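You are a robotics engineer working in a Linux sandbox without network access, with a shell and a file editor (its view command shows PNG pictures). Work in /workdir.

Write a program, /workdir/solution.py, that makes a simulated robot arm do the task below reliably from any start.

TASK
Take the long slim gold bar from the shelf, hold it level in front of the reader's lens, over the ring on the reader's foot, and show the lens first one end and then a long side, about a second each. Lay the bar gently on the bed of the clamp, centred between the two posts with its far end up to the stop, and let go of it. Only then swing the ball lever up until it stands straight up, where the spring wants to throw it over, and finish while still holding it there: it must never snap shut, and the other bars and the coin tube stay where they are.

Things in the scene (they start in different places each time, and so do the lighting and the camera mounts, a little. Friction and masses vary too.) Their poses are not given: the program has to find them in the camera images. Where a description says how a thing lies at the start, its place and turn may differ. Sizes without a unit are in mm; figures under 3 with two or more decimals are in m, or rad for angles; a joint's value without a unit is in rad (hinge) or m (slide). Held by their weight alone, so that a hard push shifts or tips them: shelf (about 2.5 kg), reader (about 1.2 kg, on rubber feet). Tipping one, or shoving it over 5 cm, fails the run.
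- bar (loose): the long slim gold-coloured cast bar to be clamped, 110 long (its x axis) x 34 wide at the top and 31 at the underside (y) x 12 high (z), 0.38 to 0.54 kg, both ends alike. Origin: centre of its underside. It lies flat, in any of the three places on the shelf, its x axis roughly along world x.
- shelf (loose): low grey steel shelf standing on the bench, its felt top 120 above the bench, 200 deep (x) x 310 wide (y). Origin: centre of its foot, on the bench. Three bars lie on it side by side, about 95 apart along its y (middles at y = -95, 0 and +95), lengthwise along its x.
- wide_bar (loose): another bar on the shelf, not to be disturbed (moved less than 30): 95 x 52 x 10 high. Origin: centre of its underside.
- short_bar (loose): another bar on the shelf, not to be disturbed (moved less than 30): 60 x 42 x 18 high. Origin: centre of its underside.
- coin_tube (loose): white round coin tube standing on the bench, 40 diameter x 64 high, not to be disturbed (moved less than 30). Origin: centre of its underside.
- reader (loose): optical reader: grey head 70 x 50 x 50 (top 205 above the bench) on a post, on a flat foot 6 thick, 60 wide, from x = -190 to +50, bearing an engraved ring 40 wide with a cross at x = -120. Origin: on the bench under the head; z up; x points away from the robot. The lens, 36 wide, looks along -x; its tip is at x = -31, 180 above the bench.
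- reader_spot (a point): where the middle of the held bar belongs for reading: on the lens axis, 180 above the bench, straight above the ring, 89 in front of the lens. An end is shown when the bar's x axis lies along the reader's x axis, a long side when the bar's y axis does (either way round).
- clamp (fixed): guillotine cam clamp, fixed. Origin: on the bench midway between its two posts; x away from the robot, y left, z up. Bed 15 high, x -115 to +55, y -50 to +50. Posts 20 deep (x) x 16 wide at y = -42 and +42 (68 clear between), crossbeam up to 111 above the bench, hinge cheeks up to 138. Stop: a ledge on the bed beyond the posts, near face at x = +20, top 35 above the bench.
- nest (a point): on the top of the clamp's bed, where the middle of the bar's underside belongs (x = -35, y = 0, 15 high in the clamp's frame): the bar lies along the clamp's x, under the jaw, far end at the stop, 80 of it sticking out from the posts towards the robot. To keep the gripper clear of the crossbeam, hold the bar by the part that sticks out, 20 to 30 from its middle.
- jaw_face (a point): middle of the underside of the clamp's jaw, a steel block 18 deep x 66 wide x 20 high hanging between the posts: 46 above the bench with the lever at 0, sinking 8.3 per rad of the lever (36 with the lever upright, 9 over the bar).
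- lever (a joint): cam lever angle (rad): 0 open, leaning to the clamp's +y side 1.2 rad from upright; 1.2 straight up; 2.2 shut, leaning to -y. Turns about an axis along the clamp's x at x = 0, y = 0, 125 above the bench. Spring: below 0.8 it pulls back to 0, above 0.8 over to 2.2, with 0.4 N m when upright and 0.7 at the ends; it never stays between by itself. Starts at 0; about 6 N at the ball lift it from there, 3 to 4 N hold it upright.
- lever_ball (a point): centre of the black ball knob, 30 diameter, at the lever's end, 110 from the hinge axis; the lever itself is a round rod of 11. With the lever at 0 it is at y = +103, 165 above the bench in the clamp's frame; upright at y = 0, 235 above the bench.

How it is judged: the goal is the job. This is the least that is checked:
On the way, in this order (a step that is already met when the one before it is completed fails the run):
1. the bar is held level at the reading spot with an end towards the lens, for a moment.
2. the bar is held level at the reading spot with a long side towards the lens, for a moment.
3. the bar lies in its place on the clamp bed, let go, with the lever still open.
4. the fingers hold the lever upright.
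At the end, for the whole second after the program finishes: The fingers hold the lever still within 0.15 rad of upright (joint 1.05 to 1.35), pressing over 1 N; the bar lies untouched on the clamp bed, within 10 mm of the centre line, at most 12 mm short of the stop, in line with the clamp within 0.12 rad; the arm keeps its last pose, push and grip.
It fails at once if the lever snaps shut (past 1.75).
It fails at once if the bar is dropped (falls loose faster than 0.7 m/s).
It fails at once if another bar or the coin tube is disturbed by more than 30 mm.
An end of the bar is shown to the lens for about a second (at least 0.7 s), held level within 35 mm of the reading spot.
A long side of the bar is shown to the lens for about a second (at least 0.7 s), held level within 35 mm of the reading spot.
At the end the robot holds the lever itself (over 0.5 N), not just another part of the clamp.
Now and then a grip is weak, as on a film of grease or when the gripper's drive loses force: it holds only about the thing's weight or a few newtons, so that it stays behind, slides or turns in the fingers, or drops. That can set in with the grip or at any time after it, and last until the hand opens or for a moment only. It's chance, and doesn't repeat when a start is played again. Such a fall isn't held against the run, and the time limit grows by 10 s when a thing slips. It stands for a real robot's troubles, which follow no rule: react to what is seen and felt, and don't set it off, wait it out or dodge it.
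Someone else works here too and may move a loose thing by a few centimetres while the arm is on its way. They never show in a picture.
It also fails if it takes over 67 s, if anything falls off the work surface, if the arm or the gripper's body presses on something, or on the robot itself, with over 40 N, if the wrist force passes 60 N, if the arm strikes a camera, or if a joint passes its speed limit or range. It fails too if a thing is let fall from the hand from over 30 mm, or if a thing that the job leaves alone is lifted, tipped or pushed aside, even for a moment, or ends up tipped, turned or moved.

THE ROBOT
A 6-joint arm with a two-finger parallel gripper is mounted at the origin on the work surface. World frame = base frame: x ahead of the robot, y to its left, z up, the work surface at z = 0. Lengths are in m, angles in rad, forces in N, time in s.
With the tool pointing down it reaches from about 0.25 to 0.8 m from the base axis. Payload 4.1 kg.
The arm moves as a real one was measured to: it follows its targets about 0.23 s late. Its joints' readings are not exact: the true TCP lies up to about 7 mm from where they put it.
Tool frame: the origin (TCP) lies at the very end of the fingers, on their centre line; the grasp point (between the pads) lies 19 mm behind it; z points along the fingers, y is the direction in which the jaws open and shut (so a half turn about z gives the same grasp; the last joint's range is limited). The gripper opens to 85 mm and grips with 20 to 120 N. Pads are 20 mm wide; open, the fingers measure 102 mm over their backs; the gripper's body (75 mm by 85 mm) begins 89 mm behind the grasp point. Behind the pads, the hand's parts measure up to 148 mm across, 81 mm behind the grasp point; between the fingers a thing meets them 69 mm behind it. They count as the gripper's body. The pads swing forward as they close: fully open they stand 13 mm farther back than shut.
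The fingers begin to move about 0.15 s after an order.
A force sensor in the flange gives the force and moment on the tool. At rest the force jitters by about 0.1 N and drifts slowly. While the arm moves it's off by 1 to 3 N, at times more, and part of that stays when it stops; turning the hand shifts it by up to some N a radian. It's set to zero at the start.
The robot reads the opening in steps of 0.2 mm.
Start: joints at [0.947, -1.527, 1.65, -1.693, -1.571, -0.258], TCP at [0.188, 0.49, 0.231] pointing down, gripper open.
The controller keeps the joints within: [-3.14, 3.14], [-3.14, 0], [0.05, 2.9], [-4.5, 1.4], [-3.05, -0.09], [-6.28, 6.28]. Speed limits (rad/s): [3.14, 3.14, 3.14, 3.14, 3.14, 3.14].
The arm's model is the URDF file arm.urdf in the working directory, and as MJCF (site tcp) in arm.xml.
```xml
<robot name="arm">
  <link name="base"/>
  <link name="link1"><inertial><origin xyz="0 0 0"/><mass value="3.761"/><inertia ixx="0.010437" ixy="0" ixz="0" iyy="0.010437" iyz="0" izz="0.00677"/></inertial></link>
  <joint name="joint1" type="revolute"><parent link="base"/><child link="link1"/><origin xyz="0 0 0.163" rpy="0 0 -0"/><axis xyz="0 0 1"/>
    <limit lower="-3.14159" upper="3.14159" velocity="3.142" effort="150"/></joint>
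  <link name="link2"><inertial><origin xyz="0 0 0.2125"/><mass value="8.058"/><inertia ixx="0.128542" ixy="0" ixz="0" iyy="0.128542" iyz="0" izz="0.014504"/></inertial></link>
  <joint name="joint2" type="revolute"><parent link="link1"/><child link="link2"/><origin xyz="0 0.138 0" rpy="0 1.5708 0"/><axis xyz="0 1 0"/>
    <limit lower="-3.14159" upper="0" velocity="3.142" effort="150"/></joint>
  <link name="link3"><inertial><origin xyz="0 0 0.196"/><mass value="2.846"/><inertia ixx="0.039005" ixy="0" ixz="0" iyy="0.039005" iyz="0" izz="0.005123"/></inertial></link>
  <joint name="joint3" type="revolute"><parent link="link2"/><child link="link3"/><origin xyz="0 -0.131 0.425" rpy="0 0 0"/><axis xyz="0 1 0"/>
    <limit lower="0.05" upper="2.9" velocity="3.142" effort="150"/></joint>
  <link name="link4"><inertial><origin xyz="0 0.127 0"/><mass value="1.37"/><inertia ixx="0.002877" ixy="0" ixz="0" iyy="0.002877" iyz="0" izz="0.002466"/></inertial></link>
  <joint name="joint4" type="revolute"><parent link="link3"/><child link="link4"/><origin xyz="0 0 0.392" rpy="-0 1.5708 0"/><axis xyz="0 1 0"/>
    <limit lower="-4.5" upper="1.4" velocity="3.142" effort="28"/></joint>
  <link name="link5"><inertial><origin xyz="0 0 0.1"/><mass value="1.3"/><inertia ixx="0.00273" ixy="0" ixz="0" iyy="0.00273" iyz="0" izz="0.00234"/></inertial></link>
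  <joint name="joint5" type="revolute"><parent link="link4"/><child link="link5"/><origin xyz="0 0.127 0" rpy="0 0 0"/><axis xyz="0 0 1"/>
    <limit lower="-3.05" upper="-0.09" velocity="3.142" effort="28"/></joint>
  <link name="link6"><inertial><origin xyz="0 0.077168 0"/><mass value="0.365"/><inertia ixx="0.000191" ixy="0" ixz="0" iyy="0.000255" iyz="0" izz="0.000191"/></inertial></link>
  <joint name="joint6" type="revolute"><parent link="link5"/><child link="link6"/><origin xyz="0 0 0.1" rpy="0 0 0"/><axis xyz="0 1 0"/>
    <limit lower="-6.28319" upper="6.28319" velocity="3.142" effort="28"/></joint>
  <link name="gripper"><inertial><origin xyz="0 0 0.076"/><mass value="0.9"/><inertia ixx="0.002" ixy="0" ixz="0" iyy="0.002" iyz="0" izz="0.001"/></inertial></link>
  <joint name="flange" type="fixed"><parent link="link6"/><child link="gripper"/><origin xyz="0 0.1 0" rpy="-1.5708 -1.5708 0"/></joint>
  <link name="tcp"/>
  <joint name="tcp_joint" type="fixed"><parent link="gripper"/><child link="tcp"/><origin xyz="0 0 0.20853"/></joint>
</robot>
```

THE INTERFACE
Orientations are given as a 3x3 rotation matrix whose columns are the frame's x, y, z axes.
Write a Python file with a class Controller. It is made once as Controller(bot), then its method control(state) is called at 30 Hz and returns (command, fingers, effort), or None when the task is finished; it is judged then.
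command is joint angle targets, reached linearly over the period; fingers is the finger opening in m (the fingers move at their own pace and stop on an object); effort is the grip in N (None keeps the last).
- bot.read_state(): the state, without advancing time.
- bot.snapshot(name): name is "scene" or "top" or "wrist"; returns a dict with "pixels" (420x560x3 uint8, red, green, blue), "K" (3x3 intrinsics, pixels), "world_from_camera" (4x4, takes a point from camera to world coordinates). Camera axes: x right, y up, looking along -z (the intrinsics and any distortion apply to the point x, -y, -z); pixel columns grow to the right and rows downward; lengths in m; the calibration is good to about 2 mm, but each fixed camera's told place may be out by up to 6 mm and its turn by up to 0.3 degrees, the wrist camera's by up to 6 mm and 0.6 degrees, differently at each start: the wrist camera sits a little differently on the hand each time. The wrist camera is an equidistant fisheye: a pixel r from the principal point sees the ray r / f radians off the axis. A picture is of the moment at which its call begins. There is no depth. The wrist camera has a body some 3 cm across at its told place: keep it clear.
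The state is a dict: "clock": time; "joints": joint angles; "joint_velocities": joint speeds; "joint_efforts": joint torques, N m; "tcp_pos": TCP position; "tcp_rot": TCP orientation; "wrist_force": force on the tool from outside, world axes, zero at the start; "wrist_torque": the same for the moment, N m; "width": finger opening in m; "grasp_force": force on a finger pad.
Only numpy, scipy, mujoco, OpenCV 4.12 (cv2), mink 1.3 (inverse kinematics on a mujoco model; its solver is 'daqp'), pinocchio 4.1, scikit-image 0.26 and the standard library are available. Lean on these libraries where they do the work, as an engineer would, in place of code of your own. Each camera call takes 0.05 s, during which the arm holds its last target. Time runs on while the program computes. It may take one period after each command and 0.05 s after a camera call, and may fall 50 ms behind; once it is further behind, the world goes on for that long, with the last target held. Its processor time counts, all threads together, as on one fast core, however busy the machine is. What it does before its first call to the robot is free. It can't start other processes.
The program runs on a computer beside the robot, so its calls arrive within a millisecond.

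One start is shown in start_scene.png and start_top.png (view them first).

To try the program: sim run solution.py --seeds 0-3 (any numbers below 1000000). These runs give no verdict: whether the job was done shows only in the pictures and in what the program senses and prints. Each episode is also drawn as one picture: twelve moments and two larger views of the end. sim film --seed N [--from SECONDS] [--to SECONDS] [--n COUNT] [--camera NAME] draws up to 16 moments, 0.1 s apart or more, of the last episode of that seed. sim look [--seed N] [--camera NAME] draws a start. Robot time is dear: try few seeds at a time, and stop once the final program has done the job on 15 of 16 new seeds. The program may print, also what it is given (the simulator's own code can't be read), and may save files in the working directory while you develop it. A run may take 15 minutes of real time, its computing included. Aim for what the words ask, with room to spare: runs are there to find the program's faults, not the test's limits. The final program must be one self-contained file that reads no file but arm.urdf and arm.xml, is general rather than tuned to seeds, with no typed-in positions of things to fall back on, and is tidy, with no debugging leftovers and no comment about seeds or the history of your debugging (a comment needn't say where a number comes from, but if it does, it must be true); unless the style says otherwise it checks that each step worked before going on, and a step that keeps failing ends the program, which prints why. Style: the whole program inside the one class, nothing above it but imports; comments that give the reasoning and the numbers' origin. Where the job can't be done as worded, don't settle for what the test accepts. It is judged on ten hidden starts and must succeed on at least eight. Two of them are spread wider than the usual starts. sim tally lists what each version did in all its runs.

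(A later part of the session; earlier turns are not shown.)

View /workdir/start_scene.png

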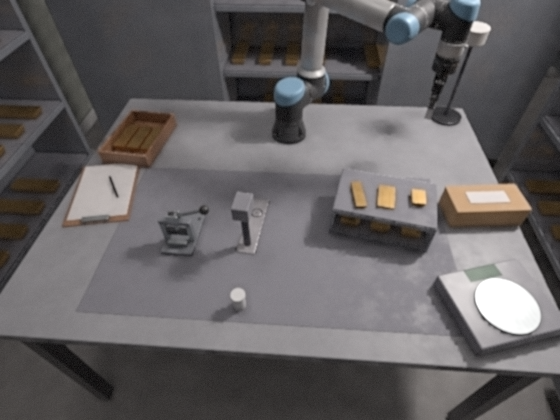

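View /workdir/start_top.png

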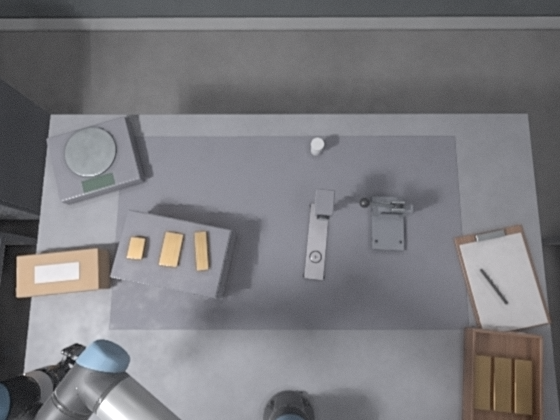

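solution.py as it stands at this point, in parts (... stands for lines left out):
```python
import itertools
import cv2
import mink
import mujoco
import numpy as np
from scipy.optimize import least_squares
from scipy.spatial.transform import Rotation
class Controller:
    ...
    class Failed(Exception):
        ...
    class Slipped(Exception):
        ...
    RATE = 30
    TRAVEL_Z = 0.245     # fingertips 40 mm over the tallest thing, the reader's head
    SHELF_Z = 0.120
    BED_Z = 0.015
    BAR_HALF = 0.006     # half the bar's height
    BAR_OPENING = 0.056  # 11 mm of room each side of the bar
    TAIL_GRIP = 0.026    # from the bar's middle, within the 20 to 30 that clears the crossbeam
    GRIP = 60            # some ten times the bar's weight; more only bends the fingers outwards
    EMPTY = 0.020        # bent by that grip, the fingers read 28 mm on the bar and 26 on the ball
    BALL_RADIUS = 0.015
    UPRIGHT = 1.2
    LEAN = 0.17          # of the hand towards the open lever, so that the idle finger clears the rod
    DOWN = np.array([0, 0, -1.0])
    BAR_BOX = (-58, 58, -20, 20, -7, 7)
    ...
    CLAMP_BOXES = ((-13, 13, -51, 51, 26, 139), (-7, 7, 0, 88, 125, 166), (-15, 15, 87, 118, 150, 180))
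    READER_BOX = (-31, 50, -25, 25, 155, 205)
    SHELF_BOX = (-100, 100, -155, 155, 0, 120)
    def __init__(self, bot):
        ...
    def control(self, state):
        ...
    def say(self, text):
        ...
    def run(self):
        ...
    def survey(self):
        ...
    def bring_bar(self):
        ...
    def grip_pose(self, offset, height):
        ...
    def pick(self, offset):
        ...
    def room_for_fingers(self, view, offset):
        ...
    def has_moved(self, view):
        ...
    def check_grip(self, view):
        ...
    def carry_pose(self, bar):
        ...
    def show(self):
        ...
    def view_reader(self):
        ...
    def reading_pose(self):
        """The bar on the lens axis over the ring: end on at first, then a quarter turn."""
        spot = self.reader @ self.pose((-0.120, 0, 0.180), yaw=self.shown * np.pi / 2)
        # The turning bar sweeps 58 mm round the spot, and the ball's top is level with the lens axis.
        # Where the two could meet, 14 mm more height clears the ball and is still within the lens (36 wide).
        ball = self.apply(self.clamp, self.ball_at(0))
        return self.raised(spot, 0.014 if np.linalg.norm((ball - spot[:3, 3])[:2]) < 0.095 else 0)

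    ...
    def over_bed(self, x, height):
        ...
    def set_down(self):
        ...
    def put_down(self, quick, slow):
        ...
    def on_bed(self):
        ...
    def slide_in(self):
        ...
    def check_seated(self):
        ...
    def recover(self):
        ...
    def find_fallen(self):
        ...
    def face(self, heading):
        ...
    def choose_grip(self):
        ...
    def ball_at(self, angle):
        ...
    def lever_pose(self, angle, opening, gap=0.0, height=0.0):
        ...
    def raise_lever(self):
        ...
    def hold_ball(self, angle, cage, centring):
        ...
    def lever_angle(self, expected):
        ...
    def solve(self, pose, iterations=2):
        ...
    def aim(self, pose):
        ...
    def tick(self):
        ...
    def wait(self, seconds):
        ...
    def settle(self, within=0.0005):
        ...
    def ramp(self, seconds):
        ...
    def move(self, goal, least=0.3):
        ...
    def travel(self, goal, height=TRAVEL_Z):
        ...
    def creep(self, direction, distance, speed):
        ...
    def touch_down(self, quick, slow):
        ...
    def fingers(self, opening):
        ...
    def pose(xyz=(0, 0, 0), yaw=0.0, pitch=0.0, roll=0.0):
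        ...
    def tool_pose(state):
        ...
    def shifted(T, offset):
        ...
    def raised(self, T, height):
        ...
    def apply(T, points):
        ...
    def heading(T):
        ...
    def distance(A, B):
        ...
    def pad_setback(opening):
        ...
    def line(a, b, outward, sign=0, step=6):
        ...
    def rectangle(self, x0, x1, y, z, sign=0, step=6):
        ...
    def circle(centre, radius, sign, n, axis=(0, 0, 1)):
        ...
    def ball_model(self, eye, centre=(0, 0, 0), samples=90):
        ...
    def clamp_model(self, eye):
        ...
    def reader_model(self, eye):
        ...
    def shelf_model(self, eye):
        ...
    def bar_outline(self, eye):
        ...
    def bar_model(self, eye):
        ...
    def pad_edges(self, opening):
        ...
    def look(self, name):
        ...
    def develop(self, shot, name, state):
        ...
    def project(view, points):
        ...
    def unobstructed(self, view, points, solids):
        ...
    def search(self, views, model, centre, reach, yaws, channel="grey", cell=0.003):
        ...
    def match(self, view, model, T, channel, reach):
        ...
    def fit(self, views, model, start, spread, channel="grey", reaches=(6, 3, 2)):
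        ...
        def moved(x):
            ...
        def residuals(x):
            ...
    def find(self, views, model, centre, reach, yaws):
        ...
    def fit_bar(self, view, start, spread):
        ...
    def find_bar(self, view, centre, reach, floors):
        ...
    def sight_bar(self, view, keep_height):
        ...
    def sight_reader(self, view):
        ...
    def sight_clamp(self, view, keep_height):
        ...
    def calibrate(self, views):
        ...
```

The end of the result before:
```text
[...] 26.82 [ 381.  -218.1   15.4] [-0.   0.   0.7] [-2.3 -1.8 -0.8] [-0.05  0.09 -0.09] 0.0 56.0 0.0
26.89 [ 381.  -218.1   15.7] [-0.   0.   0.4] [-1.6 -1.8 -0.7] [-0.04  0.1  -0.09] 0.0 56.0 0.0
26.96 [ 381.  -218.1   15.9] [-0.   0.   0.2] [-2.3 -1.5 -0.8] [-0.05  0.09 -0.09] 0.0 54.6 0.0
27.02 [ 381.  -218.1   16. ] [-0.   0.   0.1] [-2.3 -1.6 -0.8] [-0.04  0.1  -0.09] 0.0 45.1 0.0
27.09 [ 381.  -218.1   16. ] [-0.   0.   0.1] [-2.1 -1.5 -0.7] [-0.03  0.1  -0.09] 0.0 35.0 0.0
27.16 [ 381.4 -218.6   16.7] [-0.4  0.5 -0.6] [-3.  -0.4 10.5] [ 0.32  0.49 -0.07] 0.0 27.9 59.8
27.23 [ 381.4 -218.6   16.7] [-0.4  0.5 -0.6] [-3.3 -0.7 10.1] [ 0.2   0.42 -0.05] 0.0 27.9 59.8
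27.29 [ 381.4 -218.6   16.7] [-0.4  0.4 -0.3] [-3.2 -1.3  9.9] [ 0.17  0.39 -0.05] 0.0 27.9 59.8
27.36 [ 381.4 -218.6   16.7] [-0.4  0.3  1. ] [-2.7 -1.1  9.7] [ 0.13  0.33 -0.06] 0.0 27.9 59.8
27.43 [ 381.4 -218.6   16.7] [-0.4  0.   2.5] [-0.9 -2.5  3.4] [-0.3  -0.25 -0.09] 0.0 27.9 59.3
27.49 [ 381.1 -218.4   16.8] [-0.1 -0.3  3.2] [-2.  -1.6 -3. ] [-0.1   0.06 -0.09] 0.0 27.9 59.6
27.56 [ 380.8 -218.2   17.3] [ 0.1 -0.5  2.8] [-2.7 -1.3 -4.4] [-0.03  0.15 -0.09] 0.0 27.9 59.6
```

```bash
cd /workdir; python - <<'E'
s=open('solution.py').read()
s=s.replace("14 mm more height clears the ball and is still within the lens (36 wide).","14 mm more height clears the ball; the middle still faces the lens (36 wide).")
open('solution.py','w').write(s)
E
sed -n 1,400p solution.py; awk 'length>130' solution.py; grep -n -i -e seed -e note -e debug solution.py; wc -l solution.py
```

```bash
cd /workdir; sim run solution.py --seeds 2000-2015 | grep -v drawn
```

```text
import itertools

import cv2
import mink
import mujoco
import numpy as np
from scipy.optimize import least_squares
from scipy.spatial.transform import Rotation


class Controller:
    """Shows the slim bar to the reader, lays it in the clamp and holds the lever upright.

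    The job is one generator that yields once per control period. The top camera finds things
    roughly; the wrist camera, whose mount is first calibrated on the pads, finds them relative
    to the hand, which cancels the arm's own error; the last millimetres are done by touch.

    Poses are 4x4 matrices in m. Edge models and boxes (x0, x1, y0, y1, z0, z1) are written in mm.
    The bar's frame is at its centre here, with x towards the wrist camera's side of the hand.
    """

    class Failed(Exception):
        """A step cannot be completed; ends the program."""

    class Slipped(Exception):
        """The bar has moved in the fingers, or left them."""

    RATE = 30
    TRAVEL_Z = 0.245     # fingertips 40 mm over the tallest thing, the reader's head
    SHELF_Z = 0.120
    BED_Z = 0.015
    BAR_HALF = 0.006     # half the bar's height
    BAR_OPENING = 0.056  # 11 mm of room each side of the bar
    TAIL_GRIP = 0.026    # from the bar's middle, within the 20 to 30 that clears the crossbeam
    GRIP = 60            # some ten times the bar's weight; more only bends the fingers outwards
    EMPTY = 0.020        # bent by that grip, the fingers read 28 mm on the bar and 26 on the ball
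    BALL_RADIUS = 0.015
    UPRIGHT = 1.2
    LEAN = 0.17          # of the hand towards the open lever, so that the idle finger clears the rod
    DOWN = np.array([0, 0, -1.0])

    BAR_BOX = (-58, 58, -20, 20, -7, 7)
    # What stands in the hand's way or hides the bar: frame with cheeks, open lever's rod and ball; head with lens.
    CLAMP_BOXES = ((-13, 13, -51, 51, 26, 139), (-7, 7, 0, 88, 125, 166), (-15, 15, 87, 118, 150, 180))
    READER_BOX = (-31, 50, -25, 25, 155, 205)
    SHELF_BOX = (-100, 100, -155, 155, 0, 120)

    def __init__(self, bot):
        self.arm = mink.Configuration(mujoco.MjModel.from_xml_path("arm.xml"))
        self.tcp_task = mink.FrameTask("tcp", "site", position_cost=1.0, orientation_cost=0.5, lm_damping=1e-6)
        self.bot = bot
        self.state = bot.read_state()
        self.q = np.array(self.state["joints"])
        self.target = self.home = self.tool_pose(self.state)
        self.opening = self.state["width"]
        self.forces = []
        self.mount_error = np.eye(4)
        self.clamp = self.reader = self.bar = None  # the bar's pose is where it last lay
        self.shelf_guess, self.shelf_views = None, []
        self.in_hand = self.held_width = None       # the bar's pose in the tool frame, and the opening on it
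        self.shown = 0                              # how many of the two showings are done
        self.wary = False                           # after a slip, the bar's height in the hand is unsure
        self.job = self.run()

    def control(self, state):
        self.state = state
        self.forces = self.forces[-4:] + [np.array(state["wrist_force"])]
        try:
            next(self.job)
        except StopIteration:
            return None
        except self.Failed as why:
            self.say(f"giving up: {why}")
            return None
        return self.q, self.opening, self.GRIP

    def say(self, text):
        print(f"{self.state['clock']:5.1f} s  {text}")

    # ------------------------------------------------------------------ the job

    def run(self):
        yield from self.survey()
        yield from self.bring_bar()
        for _ in range(3):
            if (yield from self.raise_lever()):
                return
            self.say("the lever did not come up")
        raise self.Failed("three tries did not raise the lever")

    def survey(self):
        """Finds everything from above, and calibrates the wrist camera at two finger openings."""
        top, wide = self.look("top"), self.look("wrist")
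        self.opening = 0.040
        yield
        # The windows cover the arm's reach ahead of it; everything faces the robot, more or less.
        yaws = np.arange(-0.8, 0.81, 0.05)
        self.clamp, clamp_score = self.find([top], self.clamp_model, (0.58, -0.1), (0.27, 0.5), yaws)
        self.reader, reader_score = self.find([top], self.reader_model, (0.58, -0.1), (0.27, 0.5), yaws)
        self.bar, bar_score = self.find_bar(top, (0.55, 0.15), (0.3, 0.5), [self.SHELF_Z])
        for name, score in (("clamp", clamp_score), ("reader", reader_score), ("slim bar", bar_score)):
            if score < 0.5:
                raise self.Failed(f"the top camera does not see the {name}")
        self.shelf_guess, self.shelf_views = self.bar[:2, 3].copy(), [top]
        yield from self.fingers(self.opening)
        self.mount_error = self.calibrate([wide, self.look("wrist")])

    def bring_bar(self):
        """Shelf, reader, clamp; after a slip it carries on with whatever is still to do.

        The bar is carried by its middle: its weight then cannot turn it in the fingers, and if
        it falls, it falls flat. Only on the clamp's bed does the grip change to its tail.
        """
        slipped = False
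        for _ in range(6):
            try:
                if slipped:
                    yield from self.recover()
                if self.shown < 2 or not self.on_bed():
                    yield from self.pick(self.choose_grip() if slipped else 0.0)
                    yield from self.move(self.raised(self.target, 0.018))
                    yield from self.settle(0.002)
                    self.check_grip(self.look("wrist"))
                    yield from self.show()
                    yield from self.set_down()
                slipped = False
                self.face(self.heading(self.clamp))
                yield from self.pick(self.TAIL_GRIP)
                yield from self.slide_in()
                if (yield from self.check_seated()):
                    return
            except self.Slipped as how:
                self.say(f"the bar slipped: {how}")
                slipped = self.wary = True
        raise self.Failed("six tries did not get the bar into the clamp")

    # ------------------------------------------------------------------ taking the bar

    def grip_pose(self, offset, height):
        """Upright hand `offset` behind the bar's middle, with the TCP `height` above its underside."""
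        middle = self.apply(self.bar, (-offset, 0, 0))
        return self.pose(middle + (0, 0, height - self.BAR_HALF), self.heading(self.bar), roll=np.pi)

    def pick(self, offset):
        """Grips the bar as deeply as the surface under it allows."""
        # 22 mm passes over the tallest bar (18); fingers already beside the bar may stay down.
        beside = self.distance(self.target, self.grip_pose(offset, 0)) < 0.04
        height = 0.003 if beside else 0.022
        self.opening = self.BAR_OPENING
        if beside:
            yield from self.move(self.grip_pose(offset, height))
        else:
            yield from self.travel(self.grip_pose(offset, 0.07))
        for _ in range(6):
            # Look again until the bar is where it was last seen, since someone may move it.
            yield from self.settle(0.002)
            view = self.look("wrist")
            self.sight_bar(view, keep_height=beside and not self.wary)
            self.opening = self.room_for_fingers(view, offset)
            if len(self.shelf_views) == 1:
                self.shelf_views.append(view)
            goal = self.grip_pose(offset, height)
            far = self.distance(goal, self.target) > 0.003
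            yield from self.move(goal)
            if far and not beside:
                continue
            yield from self.settle(0.001)
            touched = yield from self.touch_down(height - 0.003, 0.018)
            # Past an edge there is nothing to touch, and the seen height has to do.
            tips = self.target[2, 3] + self.pad_setback(self.opening) - self.grip_pose(offset, 0)[2, 3] if touched else 0
            if tips < 0.007:  # the camera judges the height to about 5 mm; the lowest bar is 10 high
                break
            self.say("a finger landed on something")
            beside, height = False, 0.022
            yield from self.move(self.grip_pose(offset, 0.06))
        else:
            raise self.Failed("the fingers do not get down beside the bar")
        self.bar = self.raised(self.bar, tips)
        # Closing and bending under the grip carry the tips forward, hence a little air under them.
        yield from self.move(self.grip_pose(offset, 0.0017), least=0.2)
        yield from self.settle(0.001)
        yield from self.fingers(0.0)
        self.held_width = self.state["width"]
        if not self.EMPTY < self.held_width < 0.038:
            raise self.Slipped("the fingers did not close on it")
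        self.in_hand = np.linalg.inv(self.target) @ self.bar

    def room_for_fingers(self, view, offset):
        """The opening that puts a finger (8.5 thick) midway between the bar and its nearest neighbour."""
        grid = np.array([(x - offset, side * y, self.BAR_HALF) for side in (-1, 1)
                         for y in np.arange(0.022, 0.050, 0.001) for x in (-0.012, 0, 0.012)])
        points = self.apply(self.bar, grid)
        uv = self.project(view, points).astype(np.float32)
        gold = cv2.remap(view["gold"], uv[None], None, cv2.INTER_LINEAR)[0] > 0.2
        gold &= self.unobstructed(view, points, view["solids"])
        gap = np.abs(grid[gold, 1]).min(initial=1.0) - 0.017
        return float(np.clip(0.034 + gap - 0.0085, 0.042, self.BAR_OPENING))

    def has_moved(self, view):
        """Whether the bar has moved in the hand; updates its place there and masks it in the view."""
        spread = (0.006, 0.002, 0.002, 0.005, 0.05, 0.01)
        expected = view["tool"] @ self.in_hand
        bar, score = self.fit_bar(view, expected, spread)
        if score < 0.8:
            bar, score = max((self.fit_bar(view, expected @ self.pose((x, 0, 0), pitch=pitch), spread)
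                              for x in (-0.01, 0, 0.01) for pitch in (-0.4, 0, 0.4)), key=lambda found: found[1])
        view["solids"].append((bar, self.BAR_BOX))
        seen = np.linalg.inv(view["tool"]) @ bar
        pitch = -np.arcsin(seen[2, 0])
        if score < 0.5:
            return True
        # The fingers bend more the nearer their tips the bar sits, so the opening betrays a slide too.
        moved = (abs(seen[0, 3] - self.in_hand[0, 3]) > 0.004 or abs(pitch + np.arcsin(self.in_hand[2, 0])) > 0.12
                 or abs(self.state["width"] - self.held_width) > 0.0007)
        # Glare on the bar's rounded edges scatters the seen pitch by about 0.03, so only a clear one after
        # a slip is believed. The hand makes up for at most 0.2: beyond that it would reach the crossbeam.
        pitch = np.clip(pitch, -0.2, 0.2) if abs(pitch) > 0.08 and (moved or self.wary) else 0.0
        self.in_hand = self.pose((seen[0, 3], 0, self.in_hand[2, 3]), pitch=pitch, roll=np.pi)
        return moved

    def check_grip(self, view):
        if self.has_moved(view):
            raise self.Slipped("it has moved in the fingers")

    def carry_pose(self, bar):
        """The tool pose that puts the held bar at the pose `bar`."""
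        return bar @ np.linalg.inv(self.in_hand)

    # ------------------------------------------------------------------ the reader

    def show(self):
        """Each showing counts only if the bar and the reader are still in place at its end."""
        if self.shown == 2:
            return
        yield from self.view_reader()
        for _ in range(8):
            spot = self.reading_pose()
            # Coming from above, stop for a last look just over the lens: the bar's end passes it by 34 mm.
            arriving = self.distance(self.target @ self.in_hand, spot) > 0.035
            yield from self.move(self.carry_pose(self.raised(spot, 0.03 if arriving else 0)))
            yield from self.settle(0.004 if arriving else 0.002)
            yield from self.wait(0 if arriving else 0.9)
            view = self.look("wrist")
            self.check_grip(view)
            if not self.sight_reader(view) or self.distance(self.reading_pose(), spot) > 0.010:
                yield from self.view_reader()
            if self.distance(self.reading_pose(), spot) > 0.010:
                self.say("the reader has been moved")
            elif not arriving:
                self.say("showed " + ("an end", "a long side")[self.shown])
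                self.shown += 1
                if self.shown == 2:
                    return
            elif self.distance(self.target @ self.in_hand, spot) > 0.035:
                yield from self.move(self.carry_pose(self.raised(spot, 0.03)))
        raise self.Failed("the reader does not stay put")

    def view_reader(self):
        """Looks from 50 mm to the side, where the bar does not hide the reader's foot."""
        yield from self.travel(self.carry_pose(self.reader @ self.pose((-0.13, -0.05, self.TRAVEL_Z + self.BAR_HALF))))
        yield from self.settle(0.003)
        view = self.look("wrist")
        self.check_grip(view)
        if not self.sight_reader(view):
            raise self.Failed("the wrist camera does not see the reader")

    def reading_pose(self):
        """The bar on the lens axis over the ring: end on at first, then a quarter turn."""
        spot = self.reader @ self.pose((-0.120, 0, 0.180), yaw=self.shown * np.pi / 2)
        # The turning bar sweeps 58 mm round the spot, and the ball's top is level with the lens axis.
        # Where the two could meet, 14 mm more height clears the ball; the middle still faces the lens (36 wide).
        ball = self.apply(self.clamp, self.ball_at(0))
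        return self.raised(spot, 0.014 if np.linalg.norm((ball - spot[:3, 3])[:2]) < 0.095 else 0)

    # ------------------------------------------------------------------ the clamp's bed

    def over_bed(self, x, height):
        """The tool pose with the bar's middle at the clamp's x, on its centre line, `height` over the bed."""
        return self.carry_pose(self.clamp @ self.pose((x, 0, self.BED_Z + self.BAR_HALF + height)))

    def set_down(self):
        """Lays the bar on the open part of the bed, 20 mm short of the posts."""
        yield from self.travel(self.carry_pose(self.clamp @ self.pose((-0.115, -0.05, 0.20))))
        yield from self.settle(0.002)
        view = self.look("wrist")
        self.wary |= self.has_moved(view)
        self.clamp, _ = self.find([view], self.clamp_model, self.clamp[:2, 3], (0.03, 0.03),
                                      self.heading(self.clamp) + np.arange(-0.08, 0.081, 0.02))
        if not self.sight_clamp(view, keep_height=False):
            raise self.Failed("the wrist camera does not see the clamp")
        # A bar that has slid may hang lower than it seems. A grip beyond the middle needs more room.
        height = 0.025 if self.wary else 0.006
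        yield from self.move(self.over_bed(-0.085 + 0.6 * min(self.in_hand[0, 3], 0), height))
        yield from self.settle(0.001)
        yield from self.put_down(height - 0.006, 0.020)

    def put_down(self, quick, slow):
        if not (yield from self.touch_down(quick, slow)):
            raise self.Failed("the bar does not come down on anything")
        yield from self.settle()
        bar = self.target @ self.in_hand
        self.bar, self.in_hand = self.pose(bar[:3, 3], self.heading(bar)), None
        yield from self.fingers(self.BAR_OPENING)

    def on_bed(self):
        lies = np.linalg.inv(self.clamp) @ self.bar
        return -0.11 < lies[0, 3] < -0.03 and abs(lies[1, 3]) < 0.02 and abs(lies[1, 0]) < 0.35

    def slide_in(self):
        """Floats the bar 4 mm over the bed, under the jaw and up to the stop, and lays it down there."""
        self.clamp[2, 3] = self.bar[2, 3] - self.BAR_HALF - self.BED_Z  # the bed has just been touched
        ahead = self.clamp[:3, 0]
        yield from self.move(self.over_bed(min((self.bar - self.clamp)[:3, 3] @ ahead, -0.040), 0.004))
        yield from self.move(self.over_bed(-0.040, 0.004), least=0.8)
        yield from self.settle(0.001)
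        if (yield from self.creep(ahead, 0.010, 0.008)):
            yield from self.move(self.shifted(self.target, -0.0008 * ahead), least=0.2)
        yield from self.settle()
        yield from self.put_down(0, 0.012)
        self.bar[2, 3] = self.clamp[2, 3] + self.BED_Z + self.BAR_HALF

    def check_seated(self):
        yield from self.move(self.shifted(self.target, (0, 0, 0.13) - 0.03 * self.clamp[:3, 0]))
        yield from self.settle(0.002)
        view = self.look("wrist")
        self.sight_bar(view, keep_height=True)
        view["solids"].append((self.bar, self.BAR_BOX))
        self.sight_clamp(view, keep_height=True)
        lies = np.linalg.inv(self.clamp) @ self.bar
        short, aside, turn = -35 - lies[0, 3] * 1000, lies[1, 3] * 1000, self.heading(lies)
        self.say(f"the bar lies {short:.1f} mm short of the stop, {aside:.1f} mm off centre, turned {turn:.3f} rad")
        return short < 6 and abs(aside) < 5 and abs(turn) < 0.06  # half of what the task allows

    # ------------------------------------------------------------------ after a slip

    def recover(self):
        """Ends with the bar lying at a known place and the hand open, which also ends a weak grip."""
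        if self.in_hand is None:
            yield from self.find_fallen()
        elif self.distance(self.target @ self.in_hand, self.bar) < 0.03:
            yield from self.put_down(0.008, 0.020)
        else:
            yield from self.set_down()

    def find_fallen(self):
        fell_at = self.target[:3, 3].copy()
        self.opening = self.BAR_OPENING
        floors = [0.006, self.SHELF_Z]  # bench, reader's foot and bed all lie within 9 mm of the first
        yield from self.travel(self.pose((fell_at[0] - 0.03, fell_at[1], 0.30), roll=np.pi))
        yield from self.settle(0.003)
        view = self.look("wrist")
        bar, score = self.find_bar(view, fell_at[:2], (0.2, 0.25), floors)
        if score > 0.7:
            view["solids"].append((bar, self.BAR_BOX))
            self.sight_reader(view)
        else:
            yield from self.travel(self.raised(self.home, 0.02))
            yield from self.settle(0.01)
            bar, score = self.find_bar(self.look("top"), fell_at[:2], (0.3, 0.4), floors)
        if score < 0.6:
            raise self.Failed("the fallen bar is not to be seen lying flat")
        self.bar = bar
        self.say(f"found the bar again at {np.round(bar[:3, 3], 3)}")

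    def face(self, heading):
        """Both ends are alike: points the bar's x axis to the end nearer `heading`."""
        if np.cos(self.heading(self.bar) - heading) < 0:
            self.bar = self.bar @ self.pose(yaw=np.pi)

    def choose_grip(self):
        """For a bar that may lie anywhere: turns its frame and returns the offset that leave the hand room."""
        if self.on_bed():
            return 0.0
        obstacles = [(self.clamp, box) for box in self.CLAMP_BOXES] + [(self.reader, self.READER_BOX)]
        if self.bar[2, 3] < self.SHELF_Z:
            shelf, _ = self.find(self.shelf_views, self.shelf_model, self.shelf_guess, (0.15, 0.15), np.arange(-0.9, 0.91, 0.03))
            obstacles.append((shelf, self.SHELF_BOX))
        # Lower outlines of fingers, knuckles, body and camera, from the task's sizes at this opening.
        hand = np.vstack([self.rectangle(-10, 10, 37, 0), self.rectangle(-18, 18, 44, -60), self.rectangle(-18, 18, 60, -85),
                          self.rectangle(-38, 38, 60, -108), self.circle((77, -19, -171), 18, 0, 12)])[:, :3]
        options = []
        for turn, offset in itertools.product((0, np.pi), (0, 0.015, -0.015, 0.03, -0.03)):
            bar = self.bar @ self.pose(yaw=turn)
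            points = self.apply(self.pose(bar[:3, 3], self.heading(bar)) @ self.pose((-offset, 0, -self.BAR_HALF), roll=np.pi), hand)
            room = 0.015
            for T, box in obstacles:  # the hand comes from above, so each counts as solid down to the bench
                p, (low, high) = self.apply(np.linalg.inv(T), points), np.reshape(box, (3, 2)).T / 1000
                room = min(room, np.c_[p - high, (low - p)[:, :2]].max(1).min())
            options.append((room - 0.1 * abs(offset) - 0.0005 * abs(self.heading(bar)), room, offset, bar))
        _, room, offset, self.bar = max(options, key=lambda option: option[0])
        if room < 0:
            raise self.Failed("the bar has fallen where the hand does not fit")
        return offset

    # ------------------------------------------------------------------ the lever

    def ball_at(self, angle):
        return np.array([0, 0.110 * np.sin(self.UPRIGHT - angle), 0.125 + 0.110 * np.cos(self.UPRIGHT - angle)])

    def lever_pose(self, angle, opening, gap=0.0, height=0.0):
            points = self.apply(self.pose(bar[:3, 3], self.heading(bar)) @ self.pose((-offset, 0, -self.BAR_HALF), roll=np.pi), hand)
859 solution.py
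```

```text
seed 2000: ran (42.32 s, 0.7 s of it while the program computed)
  peaks (forces smoothed over 0.04 s; joint_speed as a share of its limit): {'wrist_N': 17.04, 'joint_speed': 0.6}; upsets: ['reader was moved 18 mm at 10.4 s']
  printed:
     13.3 s  showed an end
     15.9 s  showed a long side
     30.9 s  the bar lies -0.3 mm short of the stop, -0.3 mm off centre, turned -0.007 rad
     41.0 s  holding the lever at 1.21 rad, with 62 N on a pad
seed 2001: ran (41.04 s, 0.66 s of it while the program computed)
  peaks (forces smoothed over 0.04 s; joint_speed as a share of its limit): {'wrist_N': 11.4, 'joint_speed': 0.6}
  printed:
     13.5 s  showed an end
     16.1 s  showed a long side
     29.7 s  the bar lies 0.3 mm short of the stop, -0.2 mm off centre, turned -0.003 rad
     39.7 s  holding the lever at 1.21 rad, with 62 N on a pad
seed 2002: ran (42.66 s, 0.68 s of it while the program computed)
  peaks (forces smoothed over 0.04 s; joint_speed as a share of its limit): {'wrist_N': 14.03, 'joint_speed': 0.68}
  printed:
     14.4 s  showed an end
     17.0 s  showed a long side
     31.2 s  the bar lies -0.7 mm short of the stop, -0.3 mm off centre, turned -0.001 rad
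     41.3 s  holding the lever at 1.21 rad, with 62 N on a pad
seed 2003: ran (43.84 s, 0.68 s of it while the program computed)
  peaks (forces smoothed over 0.04 s; joint_speed as a share of its limit): {'wrist_N': 11.48, 'joint_speed': 0.6}
  printed:
     15.2 s  showed an end
     17.8 s  showed a long side
     32.4 s  the bar lies -0.1 mm short of the stop, 0.0 mm off centre, turned 0.000 rad
     42.5 s  holding the lever at 1.21 rad, with 62 N on a pad
seed 2004: ran (43.49 s, 0.68 s of it while the program computed)
  peaks (forces smoothed over 0.04 s; joint_speed as a share of its limit): {'wrist_N': 16.16, 'joint_speed': 0.6}; upsets: ['reader was moved 35 mm at 11.6 s']
  printed:
     13.0 s  the reader has been moved
     15.4 s  showed an end
     18.0 s  showed a long side
     32.1 s  the bar lies -0.2 mm short of the stop, -0.1 mm off centre, turned -0.004 rad
     42.1 s  holding the lever at 1.21 rad, with 62 N on a pad
seed 2005: ran (41.91 s, 0.66 s of it while the program computed)
  peaks (forces smoothed over 0.04 s; joint_speed as a share of its limit): {'wrist_N': 14.26, 'joint_speed': 0.6}; upsets: ['reader was moved 27 mm at 33.3 s']
  printed:
     14.0 s  showed an end
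     16.6 s  showed a long side
     30.6 s  the bar lies -1.3 mm short of the stop, -1.8 mm off centre, turned -0.003 rad
     40.6 s  holding the lever at 1.21 rad, with 61 N on a pad
seed 2006: ran (41.2 s, 0.68 s of it while the program computed)
  peaks (forces smoothed over 0.04 s; joint_speed as a share of its limit): {'wrist_N': 17.74, 'joint_speed': 0.6}; upsets: ['reader was moved 24 mm at 4.1 s']
  printed:
     13.7 s  showed an end
     16.3 s  showed a long side
     29.8 s  the bar lies -0.0 mm short of the stop, -0.3 mm off centre, turned 0.001 rad
     39.9 s  holding the lever at 1.21 rad, with 61 N on a pad
seed 2007: ran (43.96 s, 0.68 s of it while the program computed)
  peaks (forces smoothed over 0.04 s; joint_speed as a share of its limit): {'wrist_N': 20.78, 'joint_speed': 0.6}; upsets: ['reader was moved 34 mm at 12.3 s']
  printed:
     13.8 s  the reader has been moved
     16.2 s  showed an end
     18.8 s  showed a long side
     32.5 s  the bar lies -0.4 mm short of the stop, -1.8 mm off centre, turned 0.002 rad
     42.6 s  holding the lever at 1.21 rad, with 61 N on a pad
seed 2008: ran (42.43 s, 0.62 s of it while the program computed)
  peaks (forces smoothed over 0.04 s; joint_speed as a share of its limit): {'wrist_N': 18.53, 'joint_speed': 0.6}
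  printed:
     14.3 s  showed an end
     16.9 s  showed a long side
     30.9 s  the bar lies -0.3 mm short of the stop, 0.7 mm off centre, turned -0.003 rad
     41.1 s  holding the lever at 1.21 rad, with 61 N on a pad
seed 2009: ran (44.61 s, 0.64 s of it while the program computed)
  peaks (forces smoothed over 0.04 s; joint_speed as a share of its limit): {'wrist_N': 12.31, 'joint_speed': 0.6}; upsets: ['reader was moved 31 mm at 12.2 s']
  printed:
     13.7 s  the reader has been moved
     16.1 s  showed an end
     18.7 s  showed a long side
     33.2 s  the bar lies -0.4 mm short of the stop, -0.2 mm off centre, turned -0.001 rad
     43.3 s  holding the lever at 1.21 rad, with 62 N on a pad
seed 2010: ran (43.13 s, 0.63 s of it while the program computed)
  peaks (forces smoothed over 0.04 s; joint_speed as a share of its limit): {'wrist_N': 11.72, 'joint_speed': 0.59}
  printed:
     14.3 s  showed an end
     16.9 s  showed a long side
     31.6 s  the bar lies -0.7 mm short of the stop, 0.5 mm off centre, turned -0.001 rad
     41.8 s  holding the lever at 1.21 rad, with 62 N on a pad
seed 2011: ran (43.35 s, 0.67 s of it while the program computed)
  peaks (forces smoothed over 0.04 s; joint_speed as a share of its limit): {'wrist_N': 14.21, 'joint_speed': 0.6}
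  printed:
     14.2 s  showed an end
     16.8 s  showed a long side
     31.9 s  the bar lies 0.7 mm short of the stop, -0.8 mm off centre, turned -0.002 rad
     42.0 s  holding the lever at 1.21 rad, with 62 N on a pad
seed 2012: ran (42.29 s, 0.68 s of it while the program computed)
  peaks (forces smoothed over 0.04 s; joint_speed as a share of its limit): {'wrist_N': 14.5, 'joint_speed': 0.6}
  printed:
     14.3 s  showed an end
     17.0 s  showed a long side
     30.7 s  the bar lies 0.3 mm short of the stop, 0.6 mm off centre, turned -0.002 rad
     40.9 s  holding the lever at 1.21 rad, with 62 N on a pad
seed 2013: ran (43.38 s, 0.66 s of it while the program computed)
  peaks (forces smoothed over 0.04 s; joint_speed as a share of its limit): {'wrist_N': 14.83, 'joint_speed': 0.6}; upsets: ['reader was moved 24 mm at 11.7 s']
  printed:
     13.2 s  the reader has been moved
     15.6 s  showed an end
     18.2 s  showed a long side
     32.0 s  the bar lies -0.1 mm short of the stop, -1.9 mm off centre, turned -0.000 rad
     42.0 s  holding the lever at 1.21 rad, with 61 N on a pad
seed 2014: ran (44.95 s, 0.73 s of it while the program computed)
  peaks (forces smoothed over 0.04 s; joint_speed as a share of its limit): {'wrist_N': 12.01, 'joint_speed': 0.6}; upsets: ['reader was moved 28 mm at 12.2 s']
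  printed:
     13.7 s  the reader has been moved
     16.1 s  showed an end
     18.8 s  showed a long side
     33.4 s  the bar lies -0.2 mm short of the stop, -0.9 mm off centre, turned 0.001 rad
     43.6 s  holding the lever at 1.21 rad, with 62 N on a pad
seed 2015: ran (44.38 s, 0.68 s of it while the program computed)
  peaks (forces smoothed over 0.04 s; joint_speed as a share of its limit): {'wrist_N': 14.23, 'joint_speed': 0.6}; upsets: ['reader was moved 31 mm at 12.3 s']
  printed:
     13.7 s  the reader has been moved
     16.1 s  showed an end
     18.7 s  showed a long side
     32.9 s  the bar lies -0.5 mm short of the stop, 0.0 mm off centre, turned -0.005 rad
     43.0 s  holding the lever at 1.21 rad, with 61 N on a pad
16 run
```

```bash
cd /workdir; cp solution.py dev/tested.py; python - <<'E'
import ast,glob,cv2,numpy as np
s=open('solution.py').read()
def rep(a,b):
    global s
    assert s.count(a)==1,a
    s=s.replace(a,b)
rep('''its weight then cannot turn it in the fingers, and if
        it falls, it falls flat. Only on the clamp's bed does the grip change to its tail.''','''its weight then has no leverage to turn it in a weak
        grip or to flip it as it falls. Only on the clamp's bed does the grip change to its tail.''')
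rep("turns its frame and returns the offset that leave the hand room.","picks the end to face and the offset (returned) that leave the hand room.")
rep('''(0.03, 0.03),
                                      self.heading''','''(0.03, 0.03),
                                  self.heading''')
rep('''            points = self.apply(self.pose(bar[:3, 3], self.heading(bar)) @ self.pose((-offset, 0, -self.BAR_HALF), roll=np.pi), hand)''','''            points = self.apply(self.pose(bar[:3, 3], self.heading(bar))
                                @ self.pose((-offset, 0, -self.BAR_HALF), roll=np.pi), hand)''')
open('solution.py','w').write(s)
def d(t):
    t=ast.parse(t)
    for n in ast.walk(t):
        if isinstance(n,(ast.FunctionDef,ast.ClassDef)) and ast.get_docstring(n): n.body[0].value.value=''
    return ast.dump(t)
print('same code:',d(s)==d(open('dev/tested.py').read()))
ims=[cv2.resize(cv2.imread(glob.glob(f'pics/film_*_{k}.png')[0])[780:1000,160:440],None,fx=1.6,fy=1.6) for k in range(2000,2016)]
cv2.imwrite('dev/m.png',np.vstack([np.hstack(ims[i:i+4]) for i in range(0,16,4)]))
E
sim run solution.py --seeds 2016; sim tally | tail -30
```

View /workdir/dev/m.png

```text
same code: True
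seed 2016: ran (43.29 s, 0.69 s of it while the program computed)
  peaks (forces smoothed over 0.04 s; joint_speed as a share of its limit): {'wrist_N': 11.27, 'joint_speed': 0.6}
  printed:
     14.6 s  showed an end
     17.3 s  showed a long side
     31.9 s  the bar lies -0.6 mm short of the stop, -0.5 mm off centre, turned 0.000 rad
     41.9 s  holding the lever at 1.21 rad, with 62 N on a pad
seed 2016 drawn, picture: /workdir/pics/film_54_2016.png
1 run
versions 1-5: 6 runs
version 6, dev/dbg.py: 8 runs, on seeds 1-8; peak wrist force 60 N, highest fall 0 mm, largest shift of a thing to be left alone 0 mm
version 7, dev/dbg.py: 1 runs, on seeds 3; peak wrist force 13 N, highest fall 0 mm, largest shift of a thing to be left alone 0 mm
version 8, dev/dbg.py: 4 runs, on seeds 6,46,48,69; peak wrist force 23 N, highest fall 1 mm, largest shift of a thing to be left alone 0 mm
version 9, dev/dbg.py: 1 runs, on seeds 5; peak wrist force 19 N, highest fall 0 mm, largest shift of a thing to be left alone 0 mm
version 10, dev/dbg.py: 1 runs, on seeds 4; peak wrist force 13 N, highest fall 1 mm, largest shift of a thing to be left alone 0 mm
version 11, dev/dbg.py: 1 runs, on seeds 2; peak wrist force 12 N, highest fall 0 mm, largest shift of a thing to be left alone 0 mm
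version 12, dev/dbg.py: 1 runs, on seeds 0; peak wrist force 20 N, highest fall 0 mm, largest shift of a thing to be left alone 0 mm
version 13, dev/dbg.py: 12 runs, on seeds 100-111; peak wrist force 24 N, highest fall 0 mm, largest shift of a thing to be left alone 0 mm
version 14, dev/dbg.py: 1 runs, on seeds 7; peak wrist force 18 N, highest fall 0 mm, largest shift of a thing to be left alone 0 mm
version 15, dev/dbg.py: 1 runs, on seeds 9; peak wrist force 15 N, highest fall 0 mm, largest shift of a thing to be left alone 0 mm
version 16, solution.py: 16 runs, on seeds 2000-2015; peak wrist force 21 N, highest fall 0 mm, largest shift of a thing to be left alone 0 mm
version 17, solution.py as it stands: 1 runs, on seeds 2016; peak wrist force 11 N, highest fall 0 mm, largest shift of a thing to be left alone 0 mm
```

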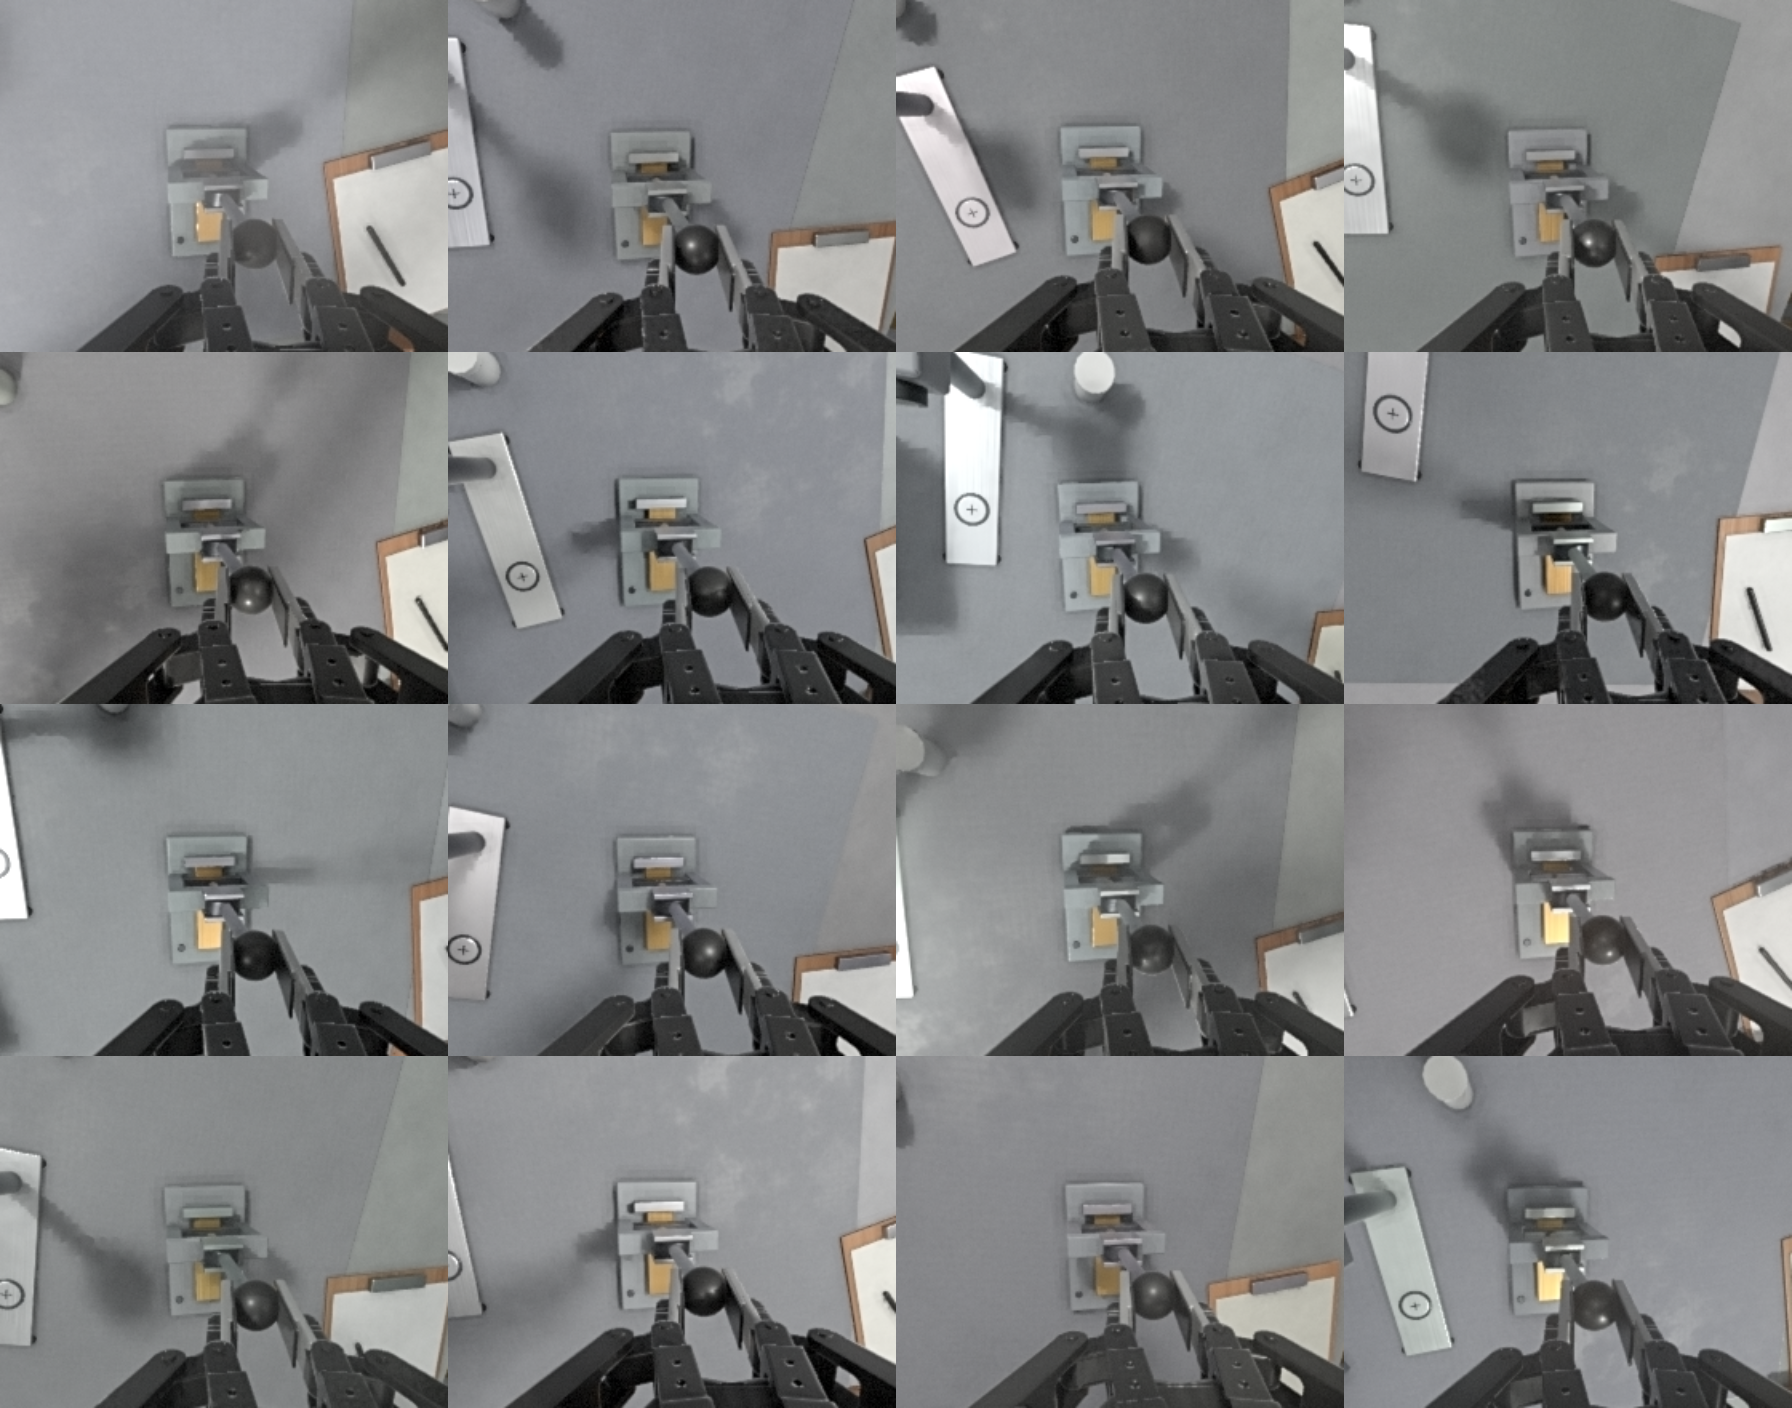

